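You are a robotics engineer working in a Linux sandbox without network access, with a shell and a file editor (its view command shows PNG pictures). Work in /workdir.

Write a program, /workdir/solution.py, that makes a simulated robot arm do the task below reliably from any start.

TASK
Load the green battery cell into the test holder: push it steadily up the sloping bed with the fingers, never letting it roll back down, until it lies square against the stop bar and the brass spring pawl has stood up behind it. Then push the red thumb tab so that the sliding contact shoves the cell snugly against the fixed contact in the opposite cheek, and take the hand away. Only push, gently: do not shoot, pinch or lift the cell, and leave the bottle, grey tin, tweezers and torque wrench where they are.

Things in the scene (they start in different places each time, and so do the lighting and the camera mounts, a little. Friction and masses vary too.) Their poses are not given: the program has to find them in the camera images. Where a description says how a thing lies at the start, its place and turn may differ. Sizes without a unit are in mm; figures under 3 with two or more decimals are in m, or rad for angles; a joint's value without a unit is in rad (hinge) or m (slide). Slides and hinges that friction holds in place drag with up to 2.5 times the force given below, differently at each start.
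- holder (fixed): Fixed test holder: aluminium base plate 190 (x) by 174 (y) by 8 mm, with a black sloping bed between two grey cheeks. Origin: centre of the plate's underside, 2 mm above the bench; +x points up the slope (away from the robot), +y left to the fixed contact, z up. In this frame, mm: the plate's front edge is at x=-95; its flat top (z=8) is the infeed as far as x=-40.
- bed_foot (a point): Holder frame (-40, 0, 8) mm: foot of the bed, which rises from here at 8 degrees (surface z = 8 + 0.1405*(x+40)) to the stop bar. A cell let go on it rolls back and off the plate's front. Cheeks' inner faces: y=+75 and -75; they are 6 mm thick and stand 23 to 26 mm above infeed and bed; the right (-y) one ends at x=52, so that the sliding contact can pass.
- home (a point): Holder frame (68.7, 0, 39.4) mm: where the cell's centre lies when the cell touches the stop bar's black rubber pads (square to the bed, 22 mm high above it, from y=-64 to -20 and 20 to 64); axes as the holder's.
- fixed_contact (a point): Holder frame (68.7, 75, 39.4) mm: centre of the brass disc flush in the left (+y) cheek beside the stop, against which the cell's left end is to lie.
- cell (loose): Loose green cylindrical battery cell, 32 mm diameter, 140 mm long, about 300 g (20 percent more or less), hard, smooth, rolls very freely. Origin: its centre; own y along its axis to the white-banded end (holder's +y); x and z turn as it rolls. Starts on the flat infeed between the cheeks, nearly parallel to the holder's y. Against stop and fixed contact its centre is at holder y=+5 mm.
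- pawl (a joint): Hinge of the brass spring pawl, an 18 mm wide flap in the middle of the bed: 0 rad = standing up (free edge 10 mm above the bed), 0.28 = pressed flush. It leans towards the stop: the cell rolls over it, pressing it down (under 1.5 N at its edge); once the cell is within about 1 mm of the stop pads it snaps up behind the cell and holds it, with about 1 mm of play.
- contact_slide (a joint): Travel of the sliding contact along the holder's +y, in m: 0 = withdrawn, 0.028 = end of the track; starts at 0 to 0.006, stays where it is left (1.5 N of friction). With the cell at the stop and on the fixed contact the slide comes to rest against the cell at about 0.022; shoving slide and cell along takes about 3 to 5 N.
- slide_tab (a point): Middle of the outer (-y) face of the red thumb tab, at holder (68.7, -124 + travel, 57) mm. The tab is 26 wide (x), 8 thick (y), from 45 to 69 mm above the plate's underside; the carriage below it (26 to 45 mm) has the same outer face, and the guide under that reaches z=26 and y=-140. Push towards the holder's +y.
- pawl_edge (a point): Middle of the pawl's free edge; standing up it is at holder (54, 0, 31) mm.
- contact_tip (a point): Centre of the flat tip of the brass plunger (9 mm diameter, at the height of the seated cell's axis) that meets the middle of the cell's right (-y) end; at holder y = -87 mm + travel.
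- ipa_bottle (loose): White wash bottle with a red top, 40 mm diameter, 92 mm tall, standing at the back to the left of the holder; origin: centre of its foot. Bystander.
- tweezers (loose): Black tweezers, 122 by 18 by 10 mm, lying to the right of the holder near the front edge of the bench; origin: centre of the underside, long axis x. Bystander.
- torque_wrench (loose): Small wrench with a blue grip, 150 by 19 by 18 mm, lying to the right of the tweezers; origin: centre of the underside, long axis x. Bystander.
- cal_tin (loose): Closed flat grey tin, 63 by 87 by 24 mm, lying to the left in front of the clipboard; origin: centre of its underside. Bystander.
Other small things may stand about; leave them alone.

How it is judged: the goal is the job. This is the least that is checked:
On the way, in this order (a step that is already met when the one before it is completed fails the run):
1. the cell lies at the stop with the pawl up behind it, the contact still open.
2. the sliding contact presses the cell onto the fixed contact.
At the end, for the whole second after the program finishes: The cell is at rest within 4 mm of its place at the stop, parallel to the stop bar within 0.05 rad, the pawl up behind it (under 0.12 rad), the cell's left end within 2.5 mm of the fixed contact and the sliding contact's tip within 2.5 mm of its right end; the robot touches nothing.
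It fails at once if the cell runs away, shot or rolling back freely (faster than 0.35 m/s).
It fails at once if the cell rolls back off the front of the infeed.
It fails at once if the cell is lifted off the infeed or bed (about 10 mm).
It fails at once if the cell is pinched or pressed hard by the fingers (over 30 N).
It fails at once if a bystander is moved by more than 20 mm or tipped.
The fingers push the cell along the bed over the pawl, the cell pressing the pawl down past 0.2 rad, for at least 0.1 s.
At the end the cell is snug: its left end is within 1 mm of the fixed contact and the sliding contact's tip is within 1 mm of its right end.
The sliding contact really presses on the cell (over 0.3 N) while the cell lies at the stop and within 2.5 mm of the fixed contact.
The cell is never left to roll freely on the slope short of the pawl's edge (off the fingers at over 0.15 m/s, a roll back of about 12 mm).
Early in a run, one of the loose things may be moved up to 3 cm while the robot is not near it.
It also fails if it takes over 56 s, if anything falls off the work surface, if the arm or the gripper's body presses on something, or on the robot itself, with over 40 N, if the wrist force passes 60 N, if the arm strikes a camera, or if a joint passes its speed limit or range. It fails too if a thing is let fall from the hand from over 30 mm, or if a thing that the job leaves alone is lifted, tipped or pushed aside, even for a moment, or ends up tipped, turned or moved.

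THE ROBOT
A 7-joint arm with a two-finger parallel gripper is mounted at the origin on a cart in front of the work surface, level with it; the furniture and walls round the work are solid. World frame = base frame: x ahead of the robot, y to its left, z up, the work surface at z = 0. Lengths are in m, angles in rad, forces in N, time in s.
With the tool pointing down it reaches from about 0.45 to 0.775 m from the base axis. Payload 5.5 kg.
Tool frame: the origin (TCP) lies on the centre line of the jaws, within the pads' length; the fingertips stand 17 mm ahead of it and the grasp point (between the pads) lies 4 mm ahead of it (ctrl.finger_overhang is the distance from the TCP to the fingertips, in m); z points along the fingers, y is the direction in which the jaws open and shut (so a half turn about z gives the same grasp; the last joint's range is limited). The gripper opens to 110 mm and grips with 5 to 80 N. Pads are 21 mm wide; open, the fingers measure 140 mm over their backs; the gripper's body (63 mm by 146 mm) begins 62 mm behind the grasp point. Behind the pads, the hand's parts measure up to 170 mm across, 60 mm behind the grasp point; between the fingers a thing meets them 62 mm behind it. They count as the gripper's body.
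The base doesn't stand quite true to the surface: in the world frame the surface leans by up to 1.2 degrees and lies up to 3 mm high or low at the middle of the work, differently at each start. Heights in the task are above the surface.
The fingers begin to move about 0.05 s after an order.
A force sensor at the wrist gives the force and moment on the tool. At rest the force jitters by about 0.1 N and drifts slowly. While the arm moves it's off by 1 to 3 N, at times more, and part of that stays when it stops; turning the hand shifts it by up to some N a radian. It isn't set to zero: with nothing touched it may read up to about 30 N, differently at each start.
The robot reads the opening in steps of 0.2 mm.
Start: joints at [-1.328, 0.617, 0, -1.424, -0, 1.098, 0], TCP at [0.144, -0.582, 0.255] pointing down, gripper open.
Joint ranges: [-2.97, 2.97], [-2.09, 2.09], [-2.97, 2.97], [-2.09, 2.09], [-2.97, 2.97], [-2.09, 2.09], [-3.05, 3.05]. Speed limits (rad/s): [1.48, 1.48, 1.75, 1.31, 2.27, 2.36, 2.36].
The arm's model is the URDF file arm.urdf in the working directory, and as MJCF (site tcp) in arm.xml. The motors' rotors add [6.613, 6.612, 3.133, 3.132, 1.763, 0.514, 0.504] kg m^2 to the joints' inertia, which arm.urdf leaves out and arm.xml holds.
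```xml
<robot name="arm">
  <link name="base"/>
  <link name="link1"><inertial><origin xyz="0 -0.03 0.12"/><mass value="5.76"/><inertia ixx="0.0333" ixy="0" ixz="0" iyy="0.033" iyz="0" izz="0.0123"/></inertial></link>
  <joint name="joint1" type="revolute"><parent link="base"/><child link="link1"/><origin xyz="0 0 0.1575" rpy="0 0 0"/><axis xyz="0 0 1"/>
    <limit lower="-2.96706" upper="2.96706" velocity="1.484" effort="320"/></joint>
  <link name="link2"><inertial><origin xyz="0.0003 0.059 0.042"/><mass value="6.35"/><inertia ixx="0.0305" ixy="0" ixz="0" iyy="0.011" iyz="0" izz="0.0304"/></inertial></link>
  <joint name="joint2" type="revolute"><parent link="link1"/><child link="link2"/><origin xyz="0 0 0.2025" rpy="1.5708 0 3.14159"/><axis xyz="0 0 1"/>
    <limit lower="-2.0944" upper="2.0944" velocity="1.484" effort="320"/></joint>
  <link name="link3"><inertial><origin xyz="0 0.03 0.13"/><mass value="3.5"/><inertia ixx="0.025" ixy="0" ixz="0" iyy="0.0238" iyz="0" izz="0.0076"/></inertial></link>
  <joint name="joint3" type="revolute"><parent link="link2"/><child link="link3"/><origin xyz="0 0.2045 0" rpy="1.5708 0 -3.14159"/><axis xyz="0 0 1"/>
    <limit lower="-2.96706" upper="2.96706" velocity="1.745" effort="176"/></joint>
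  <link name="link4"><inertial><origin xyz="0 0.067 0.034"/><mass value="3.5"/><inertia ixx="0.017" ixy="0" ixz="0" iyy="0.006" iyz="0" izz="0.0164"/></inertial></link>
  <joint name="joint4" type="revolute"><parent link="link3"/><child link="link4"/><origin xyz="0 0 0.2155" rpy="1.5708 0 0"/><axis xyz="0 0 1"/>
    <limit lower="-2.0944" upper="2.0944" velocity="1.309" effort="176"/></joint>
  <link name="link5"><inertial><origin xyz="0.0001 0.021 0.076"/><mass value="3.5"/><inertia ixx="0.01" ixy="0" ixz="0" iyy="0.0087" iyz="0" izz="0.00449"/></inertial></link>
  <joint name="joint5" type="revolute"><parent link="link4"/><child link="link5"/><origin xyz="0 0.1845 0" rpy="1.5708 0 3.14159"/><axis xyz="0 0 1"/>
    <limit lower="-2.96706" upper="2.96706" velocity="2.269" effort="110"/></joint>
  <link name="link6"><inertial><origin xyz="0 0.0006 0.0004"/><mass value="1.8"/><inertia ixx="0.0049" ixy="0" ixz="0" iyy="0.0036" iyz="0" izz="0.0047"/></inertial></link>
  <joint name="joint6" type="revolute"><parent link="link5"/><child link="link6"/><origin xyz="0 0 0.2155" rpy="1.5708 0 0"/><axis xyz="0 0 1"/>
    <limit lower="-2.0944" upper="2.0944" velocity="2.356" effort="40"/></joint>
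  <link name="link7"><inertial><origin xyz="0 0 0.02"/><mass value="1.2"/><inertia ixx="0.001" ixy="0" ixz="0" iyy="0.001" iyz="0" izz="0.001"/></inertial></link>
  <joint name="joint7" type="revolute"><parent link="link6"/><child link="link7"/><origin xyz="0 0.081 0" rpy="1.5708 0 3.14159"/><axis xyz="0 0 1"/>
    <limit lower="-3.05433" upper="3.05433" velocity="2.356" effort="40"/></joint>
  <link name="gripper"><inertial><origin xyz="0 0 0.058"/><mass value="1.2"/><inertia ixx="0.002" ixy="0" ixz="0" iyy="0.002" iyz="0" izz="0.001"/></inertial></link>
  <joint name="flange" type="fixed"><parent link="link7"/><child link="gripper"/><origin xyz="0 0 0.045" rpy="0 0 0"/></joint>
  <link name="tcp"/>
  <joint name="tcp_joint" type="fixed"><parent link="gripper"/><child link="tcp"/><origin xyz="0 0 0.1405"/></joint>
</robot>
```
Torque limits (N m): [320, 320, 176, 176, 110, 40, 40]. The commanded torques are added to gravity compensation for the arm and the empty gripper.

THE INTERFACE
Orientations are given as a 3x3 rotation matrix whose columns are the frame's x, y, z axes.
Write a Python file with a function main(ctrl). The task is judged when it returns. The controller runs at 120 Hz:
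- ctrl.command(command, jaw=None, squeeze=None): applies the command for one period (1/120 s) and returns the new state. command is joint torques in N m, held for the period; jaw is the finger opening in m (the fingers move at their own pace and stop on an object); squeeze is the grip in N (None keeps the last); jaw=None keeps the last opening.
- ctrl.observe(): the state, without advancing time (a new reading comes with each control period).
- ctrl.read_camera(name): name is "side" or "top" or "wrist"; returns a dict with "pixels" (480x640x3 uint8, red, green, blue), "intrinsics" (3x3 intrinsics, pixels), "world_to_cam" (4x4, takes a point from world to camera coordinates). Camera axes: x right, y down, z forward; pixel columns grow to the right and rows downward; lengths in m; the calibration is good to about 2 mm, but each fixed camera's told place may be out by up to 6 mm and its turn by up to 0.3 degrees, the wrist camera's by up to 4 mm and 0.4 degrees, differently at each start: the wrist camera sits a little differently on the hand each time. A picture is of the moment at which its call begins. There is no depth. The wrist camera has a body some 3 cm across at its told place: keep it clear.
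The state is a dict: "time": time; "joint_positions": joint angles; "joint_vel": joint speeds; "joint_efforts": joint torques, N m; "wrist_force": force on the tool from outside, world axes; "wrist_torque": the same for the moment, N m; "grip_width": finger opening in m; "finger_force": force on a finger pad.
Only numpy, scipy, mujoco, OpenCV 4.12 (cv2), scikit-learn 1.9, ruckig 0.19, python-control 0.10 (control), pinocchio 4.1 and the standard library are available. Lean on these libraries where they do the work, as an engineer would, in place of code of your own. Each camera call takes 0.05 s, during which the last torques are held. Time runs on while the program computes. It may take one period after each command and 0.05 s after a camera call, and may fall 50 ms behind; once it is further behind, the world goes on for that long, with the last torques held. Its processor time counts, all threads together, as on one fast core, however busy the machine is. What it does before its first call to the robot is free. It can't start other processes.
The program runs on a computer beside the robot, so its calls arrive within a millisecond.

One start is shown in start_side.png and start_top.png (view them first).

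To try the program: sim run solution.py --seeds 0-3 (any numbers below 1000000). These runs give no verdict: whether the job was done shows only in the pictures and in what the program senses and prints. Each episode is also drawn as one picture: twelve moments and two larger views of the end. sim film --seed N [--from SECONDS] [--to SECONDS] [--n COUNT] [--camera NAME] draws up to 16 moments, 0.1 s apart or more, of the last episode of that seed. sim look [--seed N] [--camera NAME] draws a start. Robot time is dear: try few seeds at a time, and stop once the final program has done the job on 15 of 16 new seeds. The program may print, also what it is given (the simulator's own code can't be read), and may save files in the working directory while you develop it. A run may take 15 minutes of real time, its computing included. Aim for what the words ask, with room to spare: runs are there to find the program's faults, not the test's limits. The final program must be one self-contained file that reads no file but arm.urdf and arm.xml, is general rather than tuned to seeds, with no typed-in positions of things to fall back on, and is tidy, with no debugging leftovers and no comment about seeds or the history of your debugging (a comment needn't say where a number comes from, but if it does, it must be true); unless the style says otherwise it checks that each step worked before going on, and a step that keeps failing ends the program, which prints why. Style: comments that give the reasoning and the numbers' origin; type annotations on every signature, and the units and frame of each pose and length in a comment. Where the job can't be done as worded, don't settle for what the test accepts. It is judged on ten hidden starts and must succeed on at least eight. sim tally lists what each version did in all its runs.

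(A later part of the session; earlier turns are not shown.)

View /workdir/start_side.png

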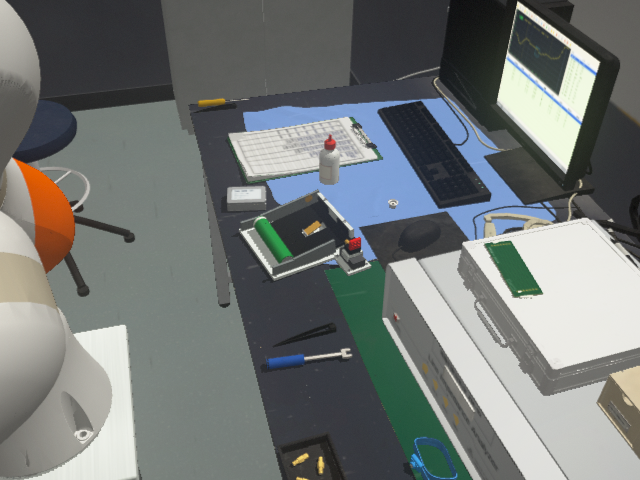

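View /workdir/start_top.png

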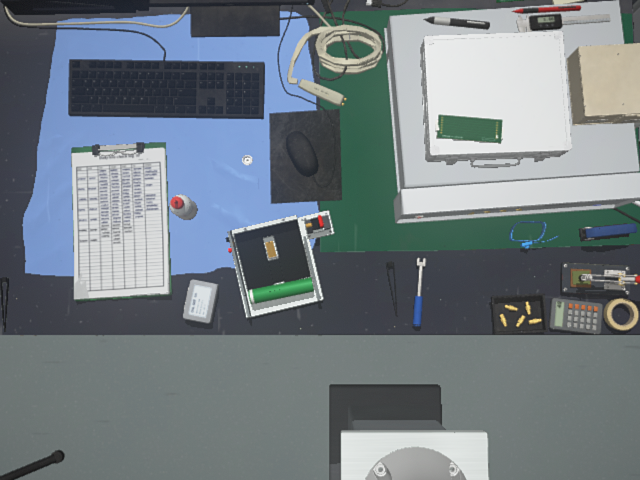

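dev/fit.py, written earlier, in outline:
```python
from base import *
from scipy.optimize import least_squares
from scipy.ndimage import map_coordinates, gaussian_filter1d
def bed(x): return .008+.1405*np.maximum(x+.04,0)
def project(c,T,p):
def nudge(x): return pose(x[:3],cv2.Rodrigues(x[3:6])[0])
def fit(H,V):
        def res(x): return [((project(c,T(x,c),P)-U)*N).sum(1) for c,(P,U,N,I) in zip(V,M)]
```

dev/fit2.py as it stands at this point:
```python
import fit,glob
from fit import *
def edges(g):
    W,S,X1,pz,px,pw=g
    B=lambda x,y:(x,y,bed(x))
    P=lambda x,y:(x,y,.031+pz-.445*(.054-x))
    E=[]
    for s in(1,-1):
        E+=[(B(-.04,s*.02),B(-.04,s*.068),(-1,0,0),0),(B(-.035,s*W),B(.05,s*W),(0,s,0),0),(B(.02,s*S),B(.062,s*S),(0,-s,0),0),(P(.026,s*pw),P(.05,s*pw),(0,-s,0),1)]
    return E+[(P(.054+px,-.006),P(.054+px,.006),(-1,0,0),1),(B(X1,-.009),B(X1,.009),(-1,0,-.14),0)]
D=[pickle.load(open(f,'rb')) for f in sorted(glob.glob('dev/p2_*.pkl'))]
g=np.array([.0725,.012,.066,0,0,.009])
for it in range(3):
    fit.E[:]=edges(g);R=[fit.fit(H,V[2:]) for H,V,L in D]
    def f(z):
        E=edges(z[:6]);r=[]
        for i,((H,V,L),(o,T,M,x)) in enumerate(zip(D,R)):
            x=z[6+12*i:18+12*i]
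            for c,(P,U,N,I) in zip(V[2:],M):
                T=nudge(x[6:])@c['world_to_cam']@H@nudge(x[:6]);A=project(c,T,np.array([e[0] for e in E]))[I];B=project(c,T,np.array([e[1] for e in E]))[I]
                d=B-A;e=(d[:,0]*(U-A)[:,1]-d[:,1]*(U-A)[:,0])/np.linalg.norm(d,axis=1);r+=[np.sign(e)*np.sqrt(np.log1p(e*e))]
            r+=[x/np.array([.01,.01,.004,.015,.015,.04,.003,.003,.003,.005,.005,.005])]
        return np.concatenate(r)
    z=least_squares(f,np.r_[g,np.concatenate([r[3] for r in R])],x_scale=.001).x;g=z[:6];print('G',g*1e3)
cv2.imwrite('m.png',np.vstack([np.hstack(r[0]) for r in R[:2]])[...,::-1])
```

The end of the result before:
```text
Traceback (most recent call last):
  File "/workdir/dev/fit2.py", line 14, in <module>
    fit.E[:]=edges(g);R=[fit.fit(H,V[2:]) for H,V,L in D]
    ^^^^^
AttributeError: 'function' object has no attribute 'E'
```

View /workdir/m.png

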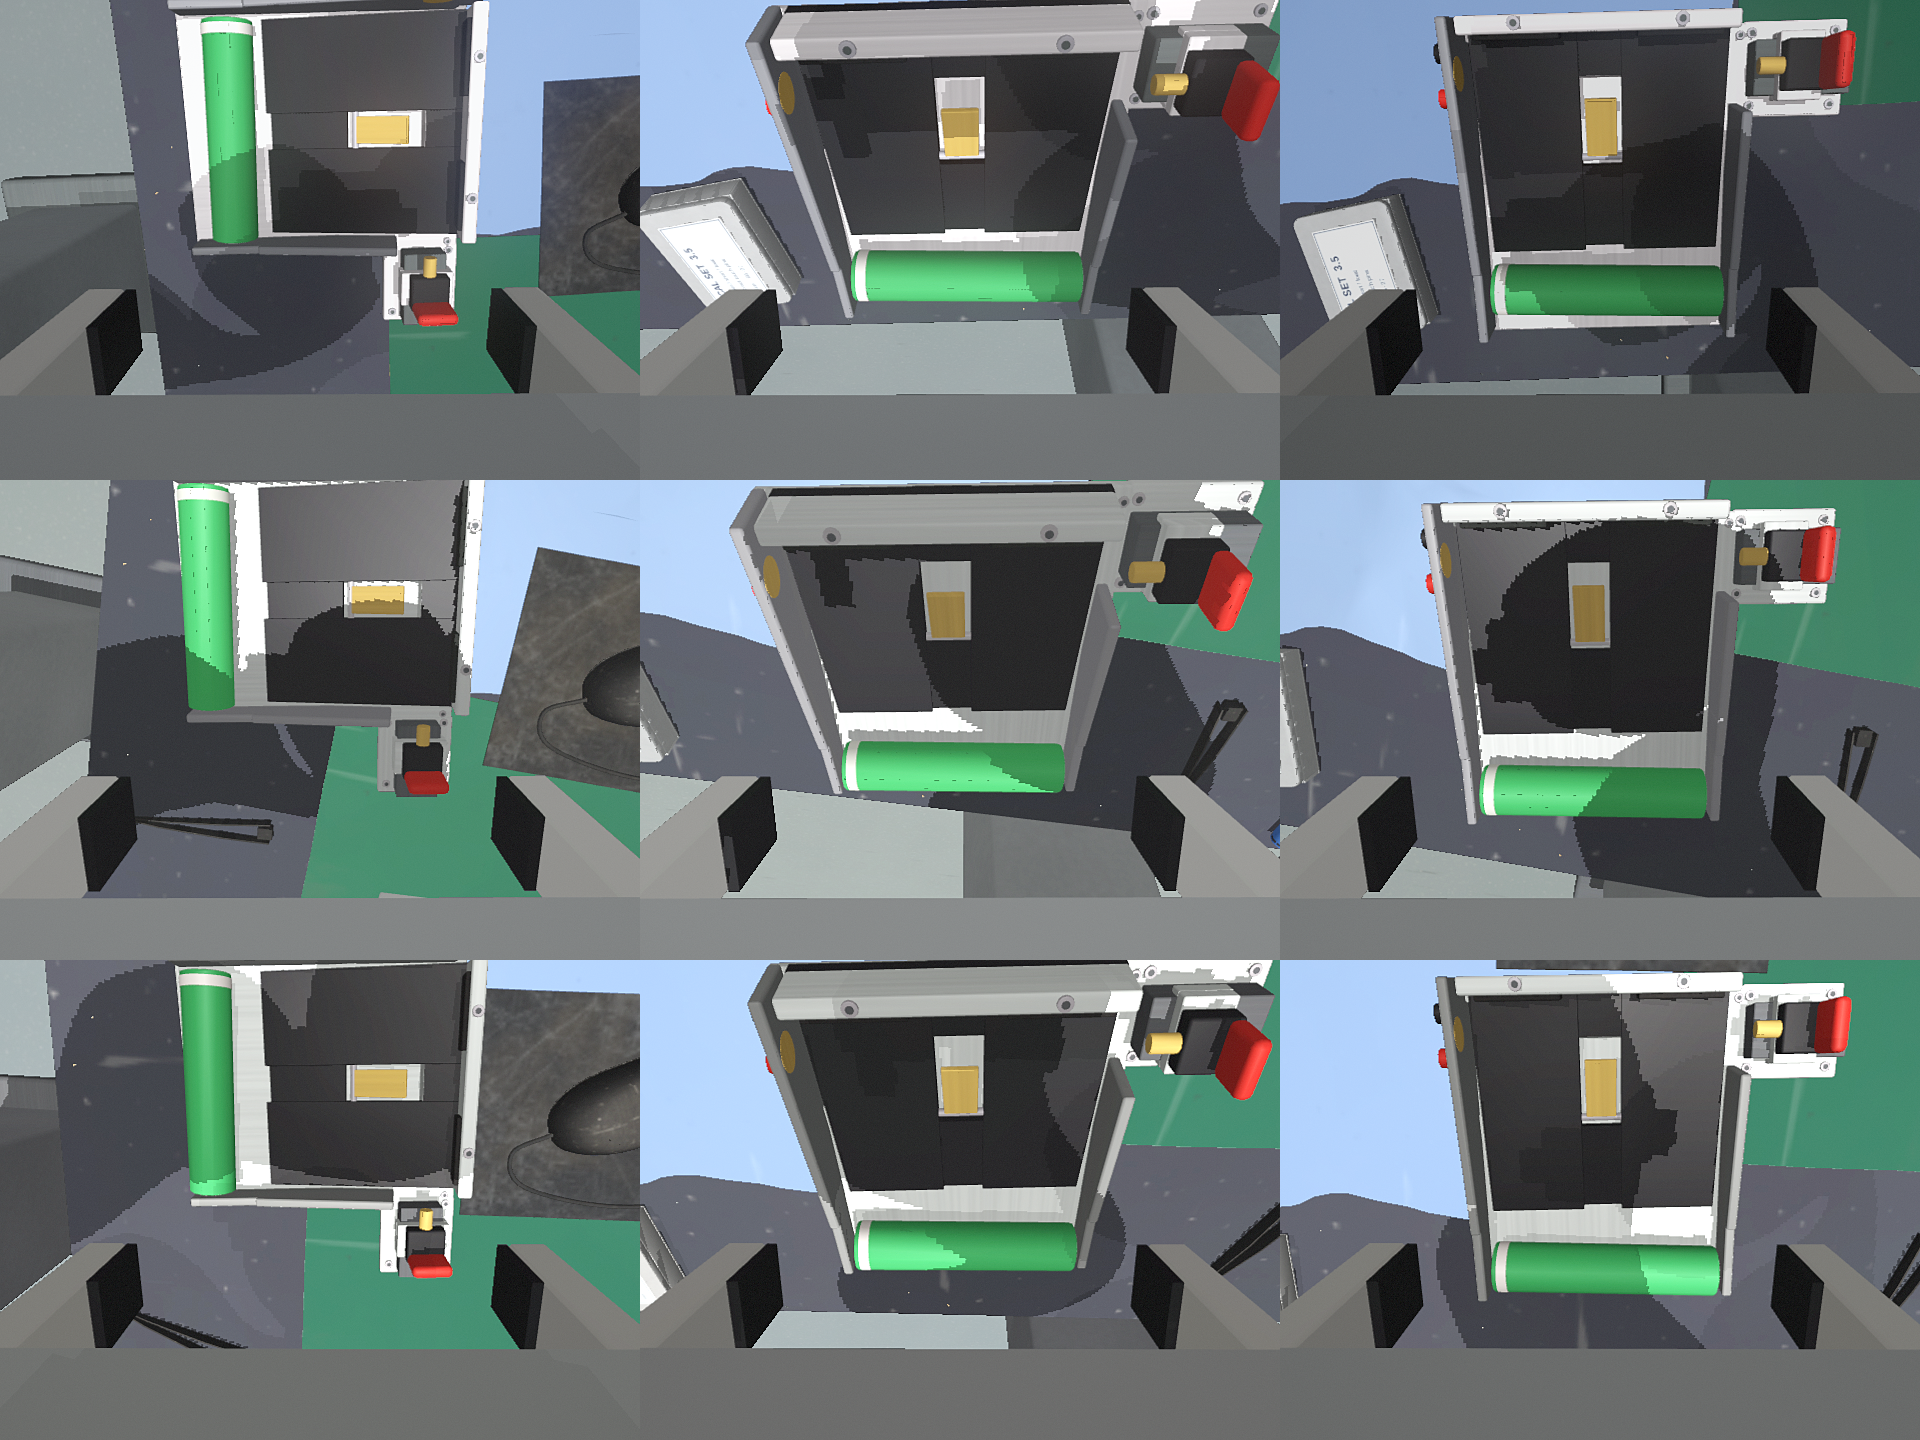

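```bash
cd /workdir; sed -i 's/^import fit,glob/import fit as F,glob/; s/fit\.E/F.E/; s/fit\.fit/F.fit/' dev/fit2.py; python3 dev/fit2.py
```

```text
[ 3.26 -2.57  2.28 -3.01 35.72 24.57  0.77 -2.08  4.31 -2.01 -0.71 -0.94]
  0.1(10)   0.1(10)  -0.0(10)  -0.2(10)   0.0(10)  -0.0(10)  -0.4(10)   0.2(10)   0.2(10)  -2.3(10)
 -0.3(10)  -0.2(10)  -0.4(10)  -0.0(10)  -0.1(10)  -0.1(10)  -0.2(10)  -0.2(10)   0.4(10)  -0.2(10)
 -0.0(10)  -0.0( 9)  -0.2(10)   0.0(10)  -0.0(10)   0.1(10)   0.0(10)  -0.1(10)  -0.2(10)   0.2(10)
[ 0.97  4.85 -3.03  0.44  3.45 12.56  0.82 -0.72  0.3  -2.47 -1.83 -0.42]
  0.1(10)   0.4( 5)  -0.3(10)  -0.1(10)  -0.0(10)   0.2(10)  -0.6(10)   0.1(10)   0.0(10)  -2.0(10)
  0.1(10)   0.0(10)  -0.8(10)   0.4(10)   0.1(10)   0.1(10)   0.2(10)   0.0(10)   0.4(10)  -0.3(10)
 -0.4(10)   0.0(10)  -0.2(10)   0.2(10)  -0.3(10)   0.1(10)   0.0(10)  -0.1(10)   0.0(10)   1.0(10)
[ 0.85 -0.18 -0.85 13.34 22.99 17.3   1.82 -3.38  2.56  0.26  0.34 -0.59]
  0.1(10)   0.2(10)   0.0(10)  -0.2(10)   0.0(10)   0.1(10)  -0.5(10)   0.1(10)   0.2(10)  -2.2(10)
 -0.1(10)  -0.1(10)  -0.3(10)   0.1(10)   0.0(10)  -0.2(10)  -0.2(10)  -0.0(10)   0.4(10)  -0.4(10)
 -0.2(10)   0.1(10)  -0.0(10)  -0.2(10)  -0.3(10)  -0.0(10)  -0.2(10)  -0.2(10)   0.0(10)   0.4(10)
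G [71.51 11.72 65.09 -0.66 -0.71  8.9 ]
[ 3.93 -2.73  2.32 -2.64 25.12 24.63  0.53 -1.3   0.45 -1.58 -0.42 -0.9 ]
  0.0(10)  -0.1(10)   0.2(10)  -0.1(10)  -0.0(10)  -0.3(10)  -0.2(10)   0.1(10)   0.0(10)  -2.4(10)
 -0.3(10)   0.0( 9)  -0.4(10)   0.1(10)  -0.1(10)   0.0(10)   0.0(10)  -0.2(10)   0.0(10)   0.2(10)
  0.2(10)   0.0( 9)   0.0(10)   0.0(10)   0.2(10)   0.1(10)   0.2(10)  -0.2(10)  -0.2(10)  -0.1(10)
[ 1.66  4.59 -2.76  1.07 -5.85 12.56  0.74 -0.15 -3.29 -2.45 -2.1  -0.47]
  0.1(10)   0.1( 6)  -0.5(10)  -0.1(10)   0.0(10)   0.0(10)  -0.5(10)   0.1(10)  -0.1(10)  -2.2(10)
 -0.0(10)   0.2(10)  -0.6(10)   0.4(10)   0.1(10)   0.2(10)   0.4(10)  -0.1(10)   0.2(10)  -0.0(10)
 -0.2(10)  -0.0(10)  -0.1(10)   0.2(10)  -0.2(10)   0.1(10)   0.2(10)  -0.2(10)  -0.2(10)   0.8(10)
[ 1.56 -0.37 -0.72 13.62 12.39 17.35  1.6  -2.57 -1.29  0.68  0.5  -0.45]
 -0.0(10)  -0.1(10)   0.2(10)  -0.3(10)   0.1(10)  -0.1(10)  -0.3(10)   0.1(10)   0.1(10)  -2.4(10)
 -0.1(10)   0.2(10)  -0.2(10)   0.1(10)  -0.0(10)   0.1(10)   0.0(10)   0.0(10)   0.1(10)  -0.0(10)
 -0.1(10)   0.1(10)   0.1(10)  -0.2(10)  -0.0(10)   0.1(10)   0.0(10)  -0.2(10)  -0.1(10)   0.1(10)
G [71.64 11.73 65.55 -1.1  -0.43  8.92]
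[ 3.86 -2.62  2.31 -2.1  21.89 24.51  0.6  -1.17  0.98 -1.2  -0.28 -1.  ]
 -0.1(10)  -0.0(10)   0.2(10)  -0.2(10)  -0.2(10)  -0.2(10)  -0.3(10)   0.1(10)  -0.1(10)   0.9(10)
 -0.3(10)   0.1(10)  -0.4(10)   0.1(10)  -0.2(10)   0.1(10)   0.0(10)  -0.2(10)  -0.0(10)   0.2(10)
  0.2(10)   0.1( 9)  -0.0(10)  -0.0(10)   0.2(10)   0.1(10)   0.2(10)  -0.2(10)  -0.0(10)  -0.3(10)
[ 1.55  4.65 -2.72  0.8  -8.55 12.78  0.8  -0.08 -2.63 -1.99 -2.11 -0.42]
  0.1(10)   0.1( 6)   0.0(10)  -0.1(10)  -0.0(10)   0.0(10)  -0.5(10)   0.1(10)  -0.2(10)  -2.4(10)
 -0.1(10)   0.2(10)  -0.6(10)   0.4(10)   0.1(10)   0.2(10)   0.4(10)  -0.1(10)  -0.0(10)  -0.0(10)
 -0.2(10)   0.1(10)  -0.0(10)   0.2(10)  -0.2(10)  -0.0(10)   0.2(10)  -0.2(10)  -0.2(10)   0.5(10)
[ 1.49 -0.25 -0.76 13.61  9.86 17.57  1.76 -2.34 -0.71  1.36  0.38 -0.4 ]
 -0.2(10)  -0.1(10)   0.3(10)  -0.3(10)  -0.1(10)  -0.1(10)  -0.3(10)   0.1(10)  -0.2(10)   0.7(10)
 -0.1(10)   0.1(10)  -0.2(10)   0.1(10)  -0.0(10)   0.1(10)   0.0(10)   0.0(10)   0.2(10)  -0.1(10)
  0.0(10)   0.1(10)   0.1(10)  -0.2(10)   0.0(10)   0.1(10)  -0.0(10)  -0.2(10)  -0.0(10)  -0.2(10)
G [71.75 11.75 66.03 -1.59 -0.14  8.94]
```

```bash
cd /workdir; sed -i 's/,(B(X1,-.009),B(X1,.009),(-1,0,-.14),0)\]/]/; s/range(3):/range(4):/; s/\[.0725,.012,.066,0,0,.009\]/[.0718,.0118,.066,-.001,0,.009]/' dev/fit2.py; python3 dev/fit2.py | grep -E '^(G|\[)'
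```

```text
[ 3.63 -2.62  2.5  -2.16 19.86 24.23  0.61 -1.7   2.01 -2.07 -0.29 -1.19]
[ 1.25  4.77 -3.12  0.98 -9.66 12.26  0.72 -0.07 -2.05 -1.97 -1.43 -0.66]
[ 1.2  -0.2  -0.79 14.05  8.44 17.08  1.76 -2.82  0.19  0.5   0.5  -0.64]
G [   71.71    11.74 -2629.27    -1.8     -0.13     8.95]
[ 3.78 -2.65  2.8  -2.25 17.06 24.43  0.62 -1.4   1.92 -1.15 -0.43 -1.22]
[  1.43   4.74  -2.79   0.76 -13.19  12.57   0.86   0.25  -2.15  -1.06  -2.01  -0.65]
[ 1.37 -0.22 -0.46 14.05  4.96 17.36  1.8  -2.59  0.13  1.2   0.3  -0.53]
G [  71.72   11.74 5262.64   -1.85   -0.11    8.95]
[ 3.77 -2.65  2.82 -2.24 16.68 24.36  0.57 -1.42  1.96 -1.17 -0.27 -1.18]
[  1.42   4.75  -2.74   0.64 -13.66  12.46   0.88   0.21  -2.08  -1.1   -2.05  -0.71]
[ 1.36 -0.22 -0.44 13.83  4.63 17.37  1.81 -2.56  0.18  1.32  0.28 -0.52]
G [   71.72    11.74 21052.62    -1.82    -0.12     8.95]
[ 3.77 -2.65  2.81 -2.22 16.99 24.38  0.58 -1.41  1.94 -1.14 -0.29 -1.24]
[  1.43   4.75  -2.75   0.71 -13.61  12.59   0.88   0.22  -2.11  -1.1   -2.07  -0.68]
[ 1.37 -0.22 -0.47 13.88  4.85 17.34  1.79 -2.57  0.13  1.25  0.33 -0.56]
G [71.71 11.74 -0.17 -1.84 -0.12  8.95]
```

```bash
cd /workdir; cat > solution.py <<'E'
"""Roll the battery cell up the test holder until the pawl latches, then close the sliding contact.

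1. The top camera finds the holder to about a centimetre.
2. Three wrist pictures fix the holder, and the wrist camera's own mount, to about a millimetre.
3. The sides of the two spread fingers roll the cell up to the stop, which is found by force.
4. The fingers give way a little, and a picture shows whether the pawl holds the cell.
5. The closed fingers push the tab until it stalls, and a last picture shows whether all is snug.

Units are m, rad, N and s. "World" is the robot's base frame. "Holder" is the task's holder
frame (x up the slope, y towards the fixed contact, z up). A pose is a 4x4 matrix.
"""
from __future__ import annotations

import itertools
from collections import deque
from dataclasses import dataclass
from typing import Any, Callable

import cv2
import mujoco
import numpy as np
from ruckig import InputParameter, Ruckig, Trajectory
from scipy.ndimage import gaussian_filter1d, map_coordinates
from scipy.optimize import least_squares
from scipy.spatial.transform import Rotation

Array = np.ndarray
Path = Callable[[float], Array]  # position along a path (m) -> TCP pose (world)

# ---- Holder and cell, from the task description (m, holder frame) ----
PLATE_LIFT = 0.002      # holder origin above the bench
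INFEED_Z = 0.008
FRONT_X = -0.095
FOOT_X = -0.040
SLOPE = 0.1405          # rise of the bed per unit of x
CHEEK_Y = 0.075
HOME_X = 0.0687         # the cell's axis at the stop; also the middle of plunger and tab
CELL_RADIUS = 0.016
CELL_LENGTH = 0.140
PAWL_EDGE_X = 0.054
PAWL_HALF_WIDTH = 0.009
TAB_OPEN_Y = -0.124     # the tab's outer face with the slide fully withdrawn
TAB_TOP_Z = 0.069
SNUG_TRAVEL = 0.022     # slide travel with the cell between both contacts

# ---- Holder details that the description leaves out, fitted to wrist pictures (m, holder) ----
BED_HALF_WIDTH = 0.0717
SLOT_HALF_WIDTH = 0.0117                    # the bright slot round the pawl
PAWL_FACE_Z = 0.0292                        # where the brass face is seen to end
PAWL_SLOPE = float(np.tan(np.arctan(SLOPE) + 0.28))  # it stands 0.28 rad off the bed
PAWL_CENTRE = np.array([0.037, 0.0, 0.022])

# ---- Hand ----
FINGER_HALF_WIDTH = 0.0105  # m along the tool's x: half of the 21 mm pad width
# Fingers (15 mm thick) at y = 40..55 mm: opposite the stop pads (20..64), so that pressing
# squares the cell, and 20 mm clear of the cheeks.
PUSH_OPENING = 0.080
TAB_OPENING = 0.002         # m; both fingers meet the 26 mm tab without pressing on each other
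# Fingertips half a radius below the cell's axis: the flat sides meet its widest point, so they
# neither lift it nor ride over it, with 8 mm to spare there and above the bed.
TIP_DEPTH = 0.008
TAB_OVERLAP = 0.015         # m of finger below the tab's top edge
TAB_LEAN = 0.2              # rad towards the holder, keeping the hand clear of things beside it
STANDOFF = 0.008            # m between fingers and part on the way down
CLEAR_Z = 0.115             # m, holder: TCP height with the fingertips 29 mm above the tab

# ---- Speeds (m/s) and forces (N) ----
FREE_SPEED = 0.12
DESCENT_SPEED = 0.05
PUSH_SPEED = 0.03           # a fifth of the 0.15 m/s that counts as rolling freely
TAB_SPEED = 0.012
CREEP_SPEED = 0.004         # against the stiff arm (some 15 N/mm) 0.5 N more per control period
CREEP_RANGE = 0.004         # m either side of an expected stop that is covered at creep speed
STOP_TOLERANCE = 0.0025     # m; a stall further than this from its expected place is a jam
BUMP_FORCE = 8.0            # in free space; the sensor is off by up to 3 N in motion
SEAT_FORCE = 9.0            # slope (0.5 N) and pawl (1.5 N) take far less; 30 N is the limit
TAB_FORCE = 13.0            # slide and cell take up to 5 N, or 7.3 N with the most slide drag
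ATTEMPTS = 3

# TCP place (m, holder), turn and lean (rad) of the survey pictures. The quarter turn separates
# the camera's sideways mounting error from the holder's place, the lean its error in height.
SURVEY = (((0.0, -0.05, 0.23), np.pi / 2, 0.0),
          ((0.04, 0.0, 0.16), 0.0, 0.4),
          ((-0.01, 0.0, 0.19), 0.0, 0.0))

# OpenCV HSV ranges, read from pictures; the bench mat's green starts at hue 75.
GREEN = (((55, 60, 60), (72, 255, 255)),)
BRASS = (((12, 70, 80), (32, 255, 255)),)
RED = (((0, 120, 80), (6, 255, 255)), ((172, 120, 80), (180, 255, 255)))


class TaskError(Exception):
    """A step did not work; the message says why."""


# --------------------------------------------------------------------------- geometry

def pose(place: Array | tuple[float, ...], rotvec: Array | tuple[float, ...]) -> Array:
    """Pose from a translation (m) and a rotation vector (rad)."""
    matrix = np.eye(4)
    matrix[:3, :3] = Rotation.from_rotvec(rotvec).as_matrix()
    matrix[:3, 3] = place
    return matrix


def hand_pose(place: Array | tuple[float, ...], turn: float = 0.0, lean: float = 0.0) -> Array:
    """TCP pose (holder) at `place` (m), fingers down. With no turn about z the jaws open along y
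    and the camera is on the +x side; `lean` tips the wrist towards the camera's side (rad)."""
    return pose(place, (0.0, 0.0, turn)) @ pose((0.0, 0.0, 0.0), (0.0, np.pi + lean, 0.0))


def bed_z(x: float) -> float:
    """Height of the infeed or bed at x (m, holder)."""
    return INFEED_Z + SLOPE * max(x - FOOT_X, 0.0)


def axis_z(x: float) -> float:
    """Height of the cell's axis at x (m, holder). The kink at the bed's foot is rounded off by
    0.2 mm so that the hand can follow it without a jolt."""
    on_bed = SLOPE * (x - FOOT_X) + CELL_RADIUS * np.hypot(1.0, SLOPE)
    return INFEED_Z + 0.0003 * float(np.logaddexp(CELL_RADIUS / 0.0003, on_bed / 0.0003))


# --------------------------------------------------------------------------- vision

@dataclass
class View:
    """A picture and the pose that takes points of some frame into the camera's (m)."""
    pixels: Array
    intrinsics: Array
    to_camera: Array

    def moved(self, frame: Array, mount: Array) -> View:
        """The same picture for points given in `frame`, with the mount correction applied."""
        return View(self.pixels, self.intrinsics, mount @ self.to_camera @ frame)

    def project(self, points: Array) -> Array:
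        """Pixels (column, row) of points (m, this view's frame)."""
        seen = (points @ self.to_camera[:3, :3].T + self.to_camera[:3, 3]) @ self.intrinsics.T
        return seen[..., :2] / seen[..., 2:]

    def rays(self, pixels: Array) -> tuple[Array, Array]:
        """The camera's place (m) and the directions through `pixels`, in this view's frame."""
        camera = np.linalg.inv(self.to_camera)
        homogeneous = np.c_[pixels, np.ones(len(pixels))]
        return camera[:3, 3], homogeneous @ (camera[:3, :3] @ np.linalg.inv(self.intrinsics)).T

    def on_plane(self, pixels: Array, z: float) -> Array:
        """Points (m, this view's frame) at height z that `pixels` look at."""
        eye, directions = self.rays(pixels)
        return eye + directions * (z - eye[2]) / directions[:, 2:]

    def mask(self, colour: tuple) -> Array:
        """Image that is non-zero where the picture has the colour."""
        hsv = cv2.cvtColor(self.pixels, cv2.COLOR_RGB2HSV)
        return np.maximum.reduce([cv2.inRange(hsv, low, high) for low, high in colour])

    def blobs(self, colour: tuple, least_area: int) -> Array:
        """Centres (pixels) of the patches of a colour that have at least that many pixels."""
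        _, _, stats, centres = cv2.connectedComponentsWithStats(self.mask(colour))
        return centres[1:][stats[1:, cv2.CC_STAT_AREA] >= least_area]

    def shows(self, colour: tuple, points: Array) -> Array:
        """Whether the picture has the colour at each of the points (m, this view's frame)."""
        at = self.project(points)
        return map_coordinates(self.mask(colour), [at[..., 1], at[..., 0]], order=1) > 127


def rough_holder(top: View) -> Array:
    """Holder pose (world) from the green, brass and red patches laid out like cell, pawl and tab.

    Other things share each of the colours, but not the layout."""
    tab = np.array([HOME_X, TAB_OPEN_Y + 0.007])  # m, holder: half thickness plus mean travel
    cell = np.array([(FRONT_X + FOOT_X) / 2, 0.0])  # m, holder: middle of the infeed
    span = tab - PAWL_CENTRE[:2]
    # At 2.2 mm per pixel the parts cover about 750, 110 and 45 pixels; half of that will do.
    patches = [top.on_plane(top.blobs(colour, area), z + PLATE_LIFT)[:, :2] for colour, area, z in
               ((GREEN, 350, axis_z(cell[0])), (BRASS, 50, PAWL_CENTRE[2]), (RED, 20, TAB_TOP_Z))]
    best, least_misfit = None, 0.025  # m; the right three patches are under 0.01 off
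    for green, brass, red in itertools.product(*patches):
        seen = red - brass
        yaw = np.arctan2(seen[1], seen[0]) - np.arctan2(span[1], span[0])
        holder = pose((0.0, 0.0, PLATE_LIFT), (0.0, 0.0, yaw))
        holder[:2, 3] = brass - holder[:2, :2] @ PAWL_CENTRE[:2]
        cell_error = np.linalg.norm((green - holder[:2, 3]) @ holder[:2, :2] - cell)
        # The cell may lie anywhere on the infeed, so its place counts half.
        misfit = np.hypot(np.linalg.norm(seen) - np.linalg.norm(span), cell_error / 2)
        if misfit < least_misfit:
            best, least_misfit = holder, misfit
    if best is None:
        raise TaskError("the top camera does not show the holder with the cell on its infeed")
    return best


def holder_edges() -> list[tuple[Array, Array, bool]]:
    """Straight edges that show in any light: points on each (m, holder), the direction towards
    its lighter or its brass side, and whether it is an edge of the brass."""
    def bed(x: float, y: float) -> tuple[float, float, float]:
        return x, y, bed_z(x)

    def pawl(x: float, y: float) -> tuple[float, float, float]:
        return x, y, PAWL_FACE_Z - PAWL_SLOPE * (PAWL_EDGE_X - x)

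    # The ends stay a few mm short of corners.
    lines = [(pawl(PAWL_EDGE_X, -0.006), pawl(PAWL_EDGE_X, 0.006), (-1, 0, 0), True)]
    for side in (1, -1):
        outer, slot, flap = side * np.array([BED_HALF_WIDTH, SLOT_HALF_WIDTH, PAWL_HALF_WIDTH])
        lines += [(bed(FOOT_X, side * 0.02), bed(FOOT_X, side * 0.068), (-1, 0, 0), False),
                  (bed(-0.035, outer), bed(0.05, outer), (0, side, 0), False),
                  (bed(0.02, slot), bed(0.062, slot), (0, -side, 0), False),
                  (pawl(0.026, flap), pawl(0.05, flap), (0, -side, 0), True)]
    return [(np.linspace(a, b, 10), np.array(across), brass) for a, b, across, brass in lines]


def match_edges(view: View, reach: float) -> tuple[Array, Array, Array]:
    """Search `reach` (m) either side of each model edge point for the strongest step.

    Returns the points found (m, holder), their pixels, and the edges' normals in the picture."""
    rgb = view.pixels.astype(np.float32)
    channels = {False: rgb[..., 1], True: rgb[..., 0] - rgb[..., 2]}  # lightness, yellowness
    offsets, step = np.linspace(-reach, reach, 41, retstep=True)
    matches = []
    for points, across, brass in holder_edges():
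        scan = view.project(points[:, None] + offsets[:, None] * across)
        level = map_coordinates(channels[brass], [scan[..., 1], scan[..., 0]], order=1, cval=np.nan)
        # Smoothed over 0.4 mm, most of a pixel; in grey levels per mm.
        rise = gaussian_filter1d(level, 0.0004 / step, order=1) * 0.001 / step
        peak = rise.argmax(axis=1)
        good = (rise.max(axis=1) > 10) & (peak > 0) & (peak < len(offsets) - 1)
        along = scan[-1, len(offsets) // 2] - scan[0, len(offsets) // 2]
        normal = np.array([-along[1], along[0]]) / np.linalg.norm(along)
        matches.append((points[good], scan[good, peak[good]], np.tile(normal, (good.sum(), 1))))
    return tuple(np.vstack(part) for part in zip(*matches))


def fit_holder(views: list[View], rough: Array, pause: Callable[[], None]) -> tuple[Array, Array]:
    """Holder pose (world) and the correction to the wrist camera's told pose (camera frame).

    `pause` lets the servo run between the stages of the computation."""
    # Expected errors (m, rad) of the rough holder pose and of the mount, after the task's bounds.
    spread = np.repeat([0.01, 0.004, 0.015, 0.04, 0.003, 0.005], [2, 1, 2, 1, 3, 3])

    def unpack(x: Array) -> tuple[Array, Array]:
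        return rough @ pose(x[:3], x[3:6]), pose(x[6:9], x[9:])

    def placed(x: Array) -> list[View]:
        holder, mount = unpack(x)
        return [view.moved(holder, mount) for view in views]

    # The pawl's patch cannot be mistaken, so it brings the edges within reach of their search.
    pawls = []
    for view in placed(np.zeros(12)):
        centres = view.blobs(BRASS, 500)  # the pawl covers over 1200 pixels
        if not len(centres):
            raise TaskError("the wrist camera does not show the pawl")
        pawls.append(centres[np.linalg.norm(centres - view.project(PAWL_CENTRE), axis=1).argmin()])
        pause()

    def pawl_cost(x: Array) -> Array:
        errors = [view.project(PAWL_CENTRE) - seen for view, seen in zip(placed(x), pawls)]
        return np.r_[np.ravel(errors) / 3.0, x / spread]  # a patch's centre is good to 3 pixels

    def edge_errors(x: Array, matches: list) -> Array:
        return np.concatenate([((view.project(points) - pixels) * normals).sum(axis=1)
                               for view, (points, pixels, normals) in zip(placed(x), matches)])

    def edge_cost(x: Array, matches: list) -> Array:
        errors = edge_errors(x, matches)  # Cauchy loss on these only: shadows give stray matches
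        return np.r_[np.sign(errors) * np.sqrt(np.log1p(errors ** 2)), x / spread]

    x = least_squares(pawl_cost, np.zeros(12), x_scale=spread).x
    for reach in (0.005, 0.003, 0.002):
        pause()
        matches = [match_edges(view, reach) for view in placed(x)]
        pause()
        x = least_squares(edge_cost, x, x_scale=spread, args=(matches,), ftol=1e-4).x
    total = len(views) * sum(len(points) for points, _, _ in holder_edges())
    agreeing = int((np.abs(edge_errors(x, matches)) < 1.0).sum())
    print(f"holder fit: {agreeing} of {total} edge points within a pixel")
    if agreeing < 0.6 * total:
        raise TaskError("the holder's edges do not match the wrist pictures")
    return unpack(x)


def find_cell(view: View) -> tuple[float, float]:
    """The x of the cell's middle (m, holder) and its skew to the holder's y (rad).

    Uses the outline on the robot's side, which neither stop bar nor fingers hide: rays that
    graze it pass the axis at one radius."""
    xs = np.arange(FRONT_X - 0.04, HOME_X + 0.02, 0.0002)
    zs = np.maximum(INFEED_Z, INFEED_Z + SLOPE * (xs - FOOT_X)) + CELL_RADIUS
    ys = np.linspace(-0.05, 0.045, 20)  # short of the right end and of the white band
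    grid = np.stack(np.broadcast_arrays(xs, ys[:, None], zs), axis=-1)
    outline = []
    for points, green in zip(grid, view.shows(GREEN, grid)):
        # The first stretch of 10 mm that is all green; anything shorter is not the cell.
        starts = np.flatnonzero(np.convolve(green, np.ones(50), "valid") == 50)
        if len(starts):
            outline.append(points[starts[0]])
    if len(outline) < len(ys) / 2:
        raise TaskError("the wrist camera does not show the cell in the holder")
    eye, directions = view.rays(view.project(np.array(outline)))

    def gaps(guess: Array) -> Array:
        x, skew = guess
        rise = SLOPE if x > FOOT_X else 0.0
        normals = np.cross(directions, [-skew, 1.0, -skew * rise])
        normals /= np.linalg.norm(normals, axis=1, keepdims=True)
        return normals @ (np.array([x, 0.0, axis_z(x)]) - eye) - CELL_RADIUS

    start = [np.median(outline, axis=0)[0] + CELL_RADIUS, 0.0]
    x, skew = least_squares(gaps, start, loss="soft_l1", f_scale=0.0003, gtol=None).x
    return float(x), float(skew)


def contact_gaps(view: View, cell_x: float) -> tuple[float, float]:
    """Gaps (m) at the fixed and at the sliding contact, seen from right above the cell's right
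    end, where there is no parallax. The left end is one cell length further on."""
    ys = np.arange(-0.095, -0.05, 0.0001)
    line = np.stack(np.broadcast_arrays(cell_x, ys, axis_z(cell_x)), axis=-1)
    green = view.shows(GREEN, line + [0.0, 0.0, CELL_RADIUS])
    brass = view.shows(BRASS, line)
    if not green[-1] or green.all() or not brass.any():
        raise TaskError("the wrist camera does not show the plunger and the cell's end")
    right_end = ys[~green].max()
    return CHEEK_Y - CELL_LENGTH - right_end, right_end - ys[brass].max()


# --------------------------------------------------------------------------- arm

class Arm:
    """Computed-torque position control, with moves that stop on force."""

    PERIOD = 1 / 120
    BANDWIDTH = 25.0  # rad/s, a thirtieth of the control rate; no integrator to wind up in contact
    JOINT_SPEEDS = 0.6 * np.array([1.48, 1.48, 1.75, 1.31, 2.27, 2.36, 2.36])  # of the limits
    SOLVED = [0, 1, 3, 4, 5, 6]  # joint 3 stays put, which keeps the elbow up and the IK unique

    def __init__(self, ctrl: Any) -> None:
        self.model = mujoco.MjModel.from_xml_path("arm.xml")
        self.model.opt.gravity[:] = 0.0  # the robot compensates gravity itself
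        self.data = mujoco.MjData(self.model)
        self.ctrl = ctrl
        self.state = ctrl.observe()
        self.target = np.array(self.state["joint_positions"])
        self.target_speed = np.zeros(7)
        self.jaw: float | None = None  # m
        self.readings = deque([self.state["wrist_force"]], maxlen=24)  # the last 0.2 s
        self.force_zero = np.zeros(3)

    def forward(self, joints: Array) -> Array:
        """TCP pose (world) at the joint angles."""
        self.data.qpos[:] = joints
        mujoco.mj_kinematics(self.model, self.data)
        tcp = np.eye(4)
        tcp[:3, :3] = self.data.site("tcp").xmat.reshape(3, 3)
        tcp[:3, 3] = self.data.site("tcp").xpos
        return tcp

    def inverse(self, tcp: Array, guess: Array) -> Array:
        """Joint angles near `guess` for a TCP pose (world), by Newton steps of up to 0.3 rad."""
        joints, jacobian = guess.copy(), np.zeros((6, 7))
        for _ in range(50):
            now = self.forward(joints)
            turn = Rotation.from_matrix(tcp[:3, :3] @ now[:3, :3].T).as_rotvec()
            error = np.r_[tcp[:3, 3] - now[:3, 3], turn]
            if np.abs(error).max() < 1e-7:  # tight, since the servo differentiates it twice
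                if np.all(np.abs(joints) < self.model.jnt_range[:, 1] - 0.01):
                    return joints
                break
            mujoco.mj_comPos(self.model, self.data)
            mujoco.mj_jacSite(self.model, self.data, jacobian[:3], jacobian[3:],
                              self.model.site("tcp").id)
            step = np.linalg.solve(jacobian[:, self.SOLVED], error)
            joints[self.SOLVED] += step * min(1.0, 0.3 / np.abs(step).max())
        raise TaskError(f"the arm cannot reach {tcp[:3, 3].round(3)} m")

    def tcp(self) -> Array:
        """Measured TCP pose (world)."""
        return self.forward(self.state["joint_positions"])

    def servo(self, target: Array) -> None:
        """Track the joint angles for one period."""
        speed = (target - self.target) / self.PERIOD
        # Clipped above what any planned move asks for, to soften a sudden stop on force.
        acceleration = np.clip((speed - self.target_speed) / self.PERIOD, -4.0, 4.0)
        self.data.qpos[:] = self.state["joint_positions"]
        self.data.qvel[:] = self.state["joint_vel"]
        self.data.qacc[:] = (acceleration + self.BANDWIDTH ** 2 * (self.target - self.data.qpos)
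                             + 1.8 * self.BANDWIDTH * (speed - self.data.qvel))  # damping 0.9
        mujoco.mj_inverse(self.model, self.data)
        self.target, self.target_speed = target, speed
        self.state = self.ctrl.command(self.data.qfrc_inverse.copy(), jaw=self.jaw)
        self.readings.append(self.state["wrist_force"])

    def hold(self, seconds: float = PERIOD) -> None:
        """Stand still."""
        for _ in range(round(seconds / self.PERIOD)):
            self.servo(self.target)

    def tare(self) -> None:
        """Zero the force sensor; nothing may touch the hand."""
        self.hold(0.3)
        self.force_zero = np.mean(self.readings, axis=0)

    def force(self) -> float:
        """Size of the force on the hand (N), over three readings."""
        return float(np.linalg.norm(np.mean(list(self.readings)[-3:], axis=0) - self.force_zero))

    def look(self, camera: str) -> View:
        """A picture (for world points), taken at rest since the torques freeze meanwhile."""
        self.hold(0.2)
        shot = self.ctrl.read_camera(camera)
        self.state = self.ctrl.observe()
        self.hold()
        return View(shot["pixels"], np.array(shot["intrinsics"]), np.array(shot["world_to_cam"]))

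    def samples(self, plan: InputParameter) -> list[Array]:
        """Positions of a jerk-limited move, one for each period."""
        trajectory = Trajectory(plan.degrees_of_freedom)
        Ruckig(plan.degrees_of_freedom).calculate(plan, trajectory)
        times = np.arange(1, np.ceil(trajectory.duration / self.PERIOD) + 1) * self.PERIOD
        return [np.array(trajectory.at_time(time)[0]) for time in times]

    def swing_to(self, tcp: Array) -> None:
        """Move in joint space to a TCP pose (world); for use well above everything."""
        guess = self.target.copy()
        guess[0] = np.arctan2(tcp[1, 3], tcp[0, 3])
        plan = InputParameter(7)
        plan.current_position, plan.target_position = self.target, self.inverse(tcp, guess)
        plan.max_velocity = self.JOINT_SPEEDS
        plan.max_acceleration, plan.max_jerk = [2.5] * 7, [12.0] * 7
        for joints in self.samples(plan):
            self.servo(joints)

    def follow(self, path: Path, start: float, end: float, speed: float, force_limit: float,
               creep: float = 0.0) -> tuple[float, bool]:
        """Follow a path from `start` to `end` (m), the last `creep` m of it at creep speed.

        Returns where the move ended (m), and whether the force limit ended it."""
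        direction = np.sign(end - start)
        creep = min(creep, abs(end - start) / 2)
        plan = InputParameter(1)
        plan.current_position, plan.target_position = [start], [end - direction * creep]
        plan.target_velocity = [direction * CREEP_SPEED if creep else 0.0]
        # A push at 30 mm/s brakes at 0.12 m/s^2; the slope slows the cell at 0.9, so it stays on.
        plan.max_velocity, plan.max_acceleration, plan.max_jerk = [speed], [4 * speed], [40 * speed]
        places = [sample[0] for sample in self.samples(plan)]
        if creep:
            places += list(np.arange(places[-1], end, direction * CREEP_SPEED * self.PERIOD)[1:])
        for place in places:
            self.servo(self.inverse(path(place), self.target))
            if self.force() > force_limit:
                self.hold(0.1)
                return place, True
        return end, False

    def move_to(self, place: Array, speed: float) -> None:
        """Move the TCP in a straight line to `place` (m, world); back out if anything is met."""
        origin = self.forward(self.target)
        shift = place - origin[:3, 3]
        length = float(np.linalg.norm(shift))

        def line(distance: float) -> Array:
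            return pose(shift * distance / length, (0.0, 0.0, 0.0)) @ origin

        reached, bumped = self.follow(line, 0.0, length, speed, BUMP_FORCE)
        if bumped:
            self.follow(line, reached, 0.0, speed, np.inf)
            raise TaskError(f"the hand met something on its way to {place.round(3)} m")


# --------------------------------------------------------------------------- the job

class Job:
    """The steps of the task, each with its check."""

    def __init__(self, ctrl: Any) -> None:
        self.arm = Arm(ctrl)
        self.overhang: float = ctrl.finger_overhang  # m from the TCP to the fingertips
        self.holder = np.eye(4)  # pose (world), set by the survey
        self.mount = np.eye(4)   # correction to the wrist camera's pose, set by the survey

    def look(self) -> View:
        """A wrist picture, for points in the holder frame."""
        return self.arm.look("wrist").moved(self.holder, self.mount)

    def above(self, tcp: Array) -> Array:
        """The TCP pose (world) moved along the holder's z to the clear height."""
        local = np.linalg.solve(self.holder, tcp)
        local[2, 3] = CLEAR_Z
        return self.holder @ local

    def rise(self) -> None:
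        """Lift the hand straight up to the clear height."""
        self.arm.move_to(self.above(self.arm.tcp())[:3, 3], FREE_SPEED)

    def descend(self, tcp: Array) -> None:
        """Lower the hand from the clear height to a TCP pose (world), zeroing the force sensor
        before, as the hand has turned, and after, as moving shifts it."""
        self.arm.tare()
        self.arm.move_to(tcp[:3, 3], DESCENT_SPEED)
        self.arm.tare()

    def cell_path(self, x: float) -> Array:
        """TCP pose (world) with the fingers against a cell whose axis is at x (m, holder)."""
        return self.holder @ hand_pose((x - CELL_RADIUS - FINGER_HALF_WIDTH, 0.0,
                                        axis_z(x) - TIP_DEPTH + self.overhang))

    def tab_path(self, travel: float) -> Array:
        """TCP pose (world) with the fingers against the tab's top edge at a slide travel (m)."""
        edge = hand_pose((HOME_X, TAB_OPEN_Y + travel, TAB_TOP_Z), np.pi / 2, TAB_LEAN)
        to_tcp = pose((FINGER_HALF_WIDTH, 0.0, TAB_OVERLAP - self.overhang), (0.0, 0.0, 0.0))
        return self.holder @ edge @ to_tcp

    def lag(self, axis: int) -> float:
        """How far the TCP is behind its target along a holder axis (m): the arm gives under load."""
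        error = self.arm.forward(self.arm.target)[:3, 3] - self.arm.tcp()[:3, 3]
        return float(error @ self.holder[:3, axis])

    def survey(self) -> None:
        """Find the holder."""
        rough = rough_holder(self.arm.look("top"))
        views = []
        for place, turn, lean in SURVEY:
            self.arm.swing_to(rough @ hand_pose(place, turn, lean))
            views.append(self.arm.look("wrist"))
        self.holder, self.mount = fit_holder(views, rough, self.arm.hold)

    def get_behind_cell(self) -> float:
        """Put the fingers down behind the cell. Returns their place on the cell path (m)."""
        def starting_place() -> float:
            x, skew = find_cell(self.look())
            if not FRONT_X < x < FOOT_X + CELL_RADIUS:
                raise TaskError(f"the cell is not on the infeed but at x = {x * 1e3:.0f} mm")
            return x - abs(skew) * CELL_LENGTH / 2 - STANDOFF

        self.arm.jaw = PUSH_OPENING
        start = starting_place()
        self.arm.swing_to(self.above(self.cell_path(start)))
        latest = starting_place()  # the cell may have been moved since
        if abs(latest - start) > STANDOFF / 4:
            start = latest
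            self.arm.swing_to(self.above(self.cell_path(start)))
        if abs(self.arm.state["grip_width"] - PUSH_OPENING) > 0.003:
            raise TaskError("the fingers did not take their pushing width")
        self.descend(self.cell_path(start))
        return start

    def load_cell(self) -> None:
        """Roll the cell to the stop, and let go only once the pawl is seen to hold it."""
        at = start = retry(self.get_behind_cell)
        for attempt in range(ATTEMPTS):
            at, stalled = self.arm.follow(self.cell_path, at, HOME_X + CREEP_RANGE, PUSH_SPEED,
                                          SEAT_FORCE + 3.0 * attempt, creep=2 * CREEP_RANGE)
            short = HOME_X - (at - self.lag(0))
            print(f"cell pressed with {self.arm.force():.1f} N, {short * 1e3:.1f} mm short of home")
            # A latched cell follows by its 1 mm of play; any other stays on the fingers, so a
            # slow 6 mm tells the two apart without ever letting it roll freely.
            back = at - self.lag(0) - 0.006
            at, _ = self.arm.follow(self.cell_path, at, back, 2 * CREEP_SPEED, np.inf)
            try:
                x, skew = find_cell(self.look())
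            except TaskError as error:
                print(error)
                continue
            print(f"cell rests {(HOME_X - x) * 1e3:.1f} mm from home, skew {skew:.3f} rad")
            if stalled and x - at > 0.003 and abs(HOME_X - x) < 0.003 and abs(skew) < 0.04:
                self.rise()
                return
        # Walk the cell back to the flat, where it can be left.
        self.arm.follow(self.cell_path, at, start, PUSH_SPEED, np.inf)
        self.rise()
        raise TaskError("the cell did not latch behind the pawl")

    def close_contact(self) -> None:
        """Push the tab until it stalls, take the hand away, and see that the cell is snug."""
        self.arm.jaw = TAB_OPENING
        self.arm.swing_to(self.above(self.tab_path(-STANDOFF)))
        if self.arm.state["grip_width"] > TAB_OPENING + 0.003:
            raise TaskError("the fingers did not close")
        self.descend(self.tab_path(-STANDOFF))
        at, stalled = self.arm.follow(self.tab_path, -STANDOFF, SNUG_TRAVEL + CREEP_RANGE,
                                      TAB_SPEED, TAB_FORCE, creep=2 * CREEP_RANGE)
        self.arm.hold(0.2)
        travel = at - self.lag(1)
        print(f"tab pressed with {self.arm.force():.1f} N at {travel * 1e3:.1f} mm of travel")
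        self.arm.follow(self.tab_path, at, travel - STANDOFF, TAB_SPEED, np.inf)
        self.rise()
        if not stalled or abs(travel - SNUG_TRAVEL) > STOP_TOLERANCE:
            raise TaskError("the tab did not stall where the cell would be snug")

        # The camera sits 67 mm ahead of the TCP, so this puts it over the cell's right end.
        self.arm.swing_to(self.holder @ hand_pose((HOME_X - 0.067, CHEEK_Y - CELL_LENGTH, CLEAR_Z)))
        view = self.look()
        x, skew = find_cell(view)
        fixed, sliding = contact_gaps(view, x)
        print(f"cell {(HOME_X - x) * 1e3:.1f} mm from home, skew {skew:.3f} rad, gaps "
              f"{fixed * 1e3:.1f} mm (fixed contact) and {sliding * 1e3:.1f} mm (sliding contact)")
        if abs(HOME_X - x) > 0.003 or abs(skew) > 0.04 or max(fixed, sliding) > 0.001:
            raise TaskError("the cell is not snug between the contacts")


def retry(step: Callable[[], Any]) -> Any:
    """Run a step, once more if it fails: time allows no more. A failed step leaves the hand clear."""
    try:
        return step()
    except TaskError as error:
        print(f"trying again: {error}")
        return step()


def main(ctrl: Any) -> None:
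    job = Job(ctrl)
    try:
        retry(job.survey)
        job.load_cell()
        retry(job.close_contact)
        print("done: the cell is latched and snug")
    except TaskError as error:
        print(f"stopped: {error}")
    job.arm.hold(0.3)
E
cat > dev/off.py <<'E'
import sys,glob,pickle,time;sys.path.insert(0,'.')
from solution import *
import solution as S
np.set_printoptions(precision=2,suppress=True)
for f in sorted(glob.glob('dev/p2_*.pkl')):
    H,V,L=pickle.load(open(f,'rb'));V=[View(c['pixels'],c['intrinsics'],c['world_to_cam']) for c in V]
    r=rough_holder(V[0]);T=[time.time()]
    h,m=fit_holder(V[2:],r,lambda:T.append(time.time()));T.append(time.time());print(np.diff(T)*1e3)
    print((np.linalg.inv(H)@h)[:3,3]*1e3,m[:3,3]*1e3)
    for v in V[2:]:
        t=time.time();print(np.array(find_cell(v.moved(h,m)))*1e3,time.time()-t)
E
python3 dev/off.py
cat > dev/mk.sh <<'E'
# solution.py plus logging of forces and pictures
cat solution.py - > dev/logged.py <<'P'

import pickle
_main=main;_servo=Arm.servo;_look=Arm.look;_init=Job.__init__
LOG=[];PICS=[];J=[]
def servo(s,t):
    _servo(s,t);st=s.state;LOG.append(np.r_[st['time'],s.forward(t)[:3,3],s.tcp()[:3,3],st['wrist_force']-s.force_zero,st['joint_positions']])
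def look(s,c):
    v=_look(s,c);PICS.append((v.pixels,v.intrinsics,v.to_camera));return v
def init(s,c): _init(s,c);J.append(s)
Arm.servo=servo;Arm.look=look;Job.__init__=init
def main(ctrl):
    _main(ctrl);H=J[0].holder;L=np.array(LOG)
    print('H',H[:3,3].round(4),Rotation.from_matrix(H[:3,:3]).as_euler('xyz').round(4),'mount',(J[0].mount[:3,3]*1e3).round(1),'q4',L[:,13].min().round(3),L[:,13].max().round(3))
    pickle.dump((H,J[0].mount,L,PICS),open('dev/log_%d_%d.pkl'%(H[0,3]*1e3,H[1,3]*1e3),'wb'))
P
E
```

```text
holder fit: 268 of 270 edge points within a pixel
[ 1.62  1.38  1.48  6.09 12.01 13.4   9.5   8.78  9.24  7.01]
[ 3.74 -2.63  2.77] [ 0.63 -1.5   1.91]
[-61.08 -34.21] 0.009335041046142578
[-62.07 -37.93] 0.01061701774597168
[-61.42 -35.12] 0.008987903594970703
holder fit: 261 of 270 edge points within a pixel
[ 1.05  0.93  0.86  6.45  9.87 11.27  9.44  6.66  9.14  7.37]
[ 1.38  4.76 -2.81] [ 0.79  0.17 -2.16]
[-74.01 -36.67] 0.009456396102905273
[-74.5  -41.21] 0.010390281677246094
[-74.17 -32.65] 0.011730670928955078
holder fit: 270 of 270 edge points within a pixel
[ 1.01  0.87  0.85  6.05 10.84 11.56  8.9   6.44  9.15  6.9 ]
[ 1.32 -0.21 -0.52] [ 1.78 -2.57  0.1 ]
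[-74.91 -49.72] 0.009781360626220703
[-75.53 -39.67] 0.010419368743896484
[-75.01 -43.32] 0.010766267776489258
```

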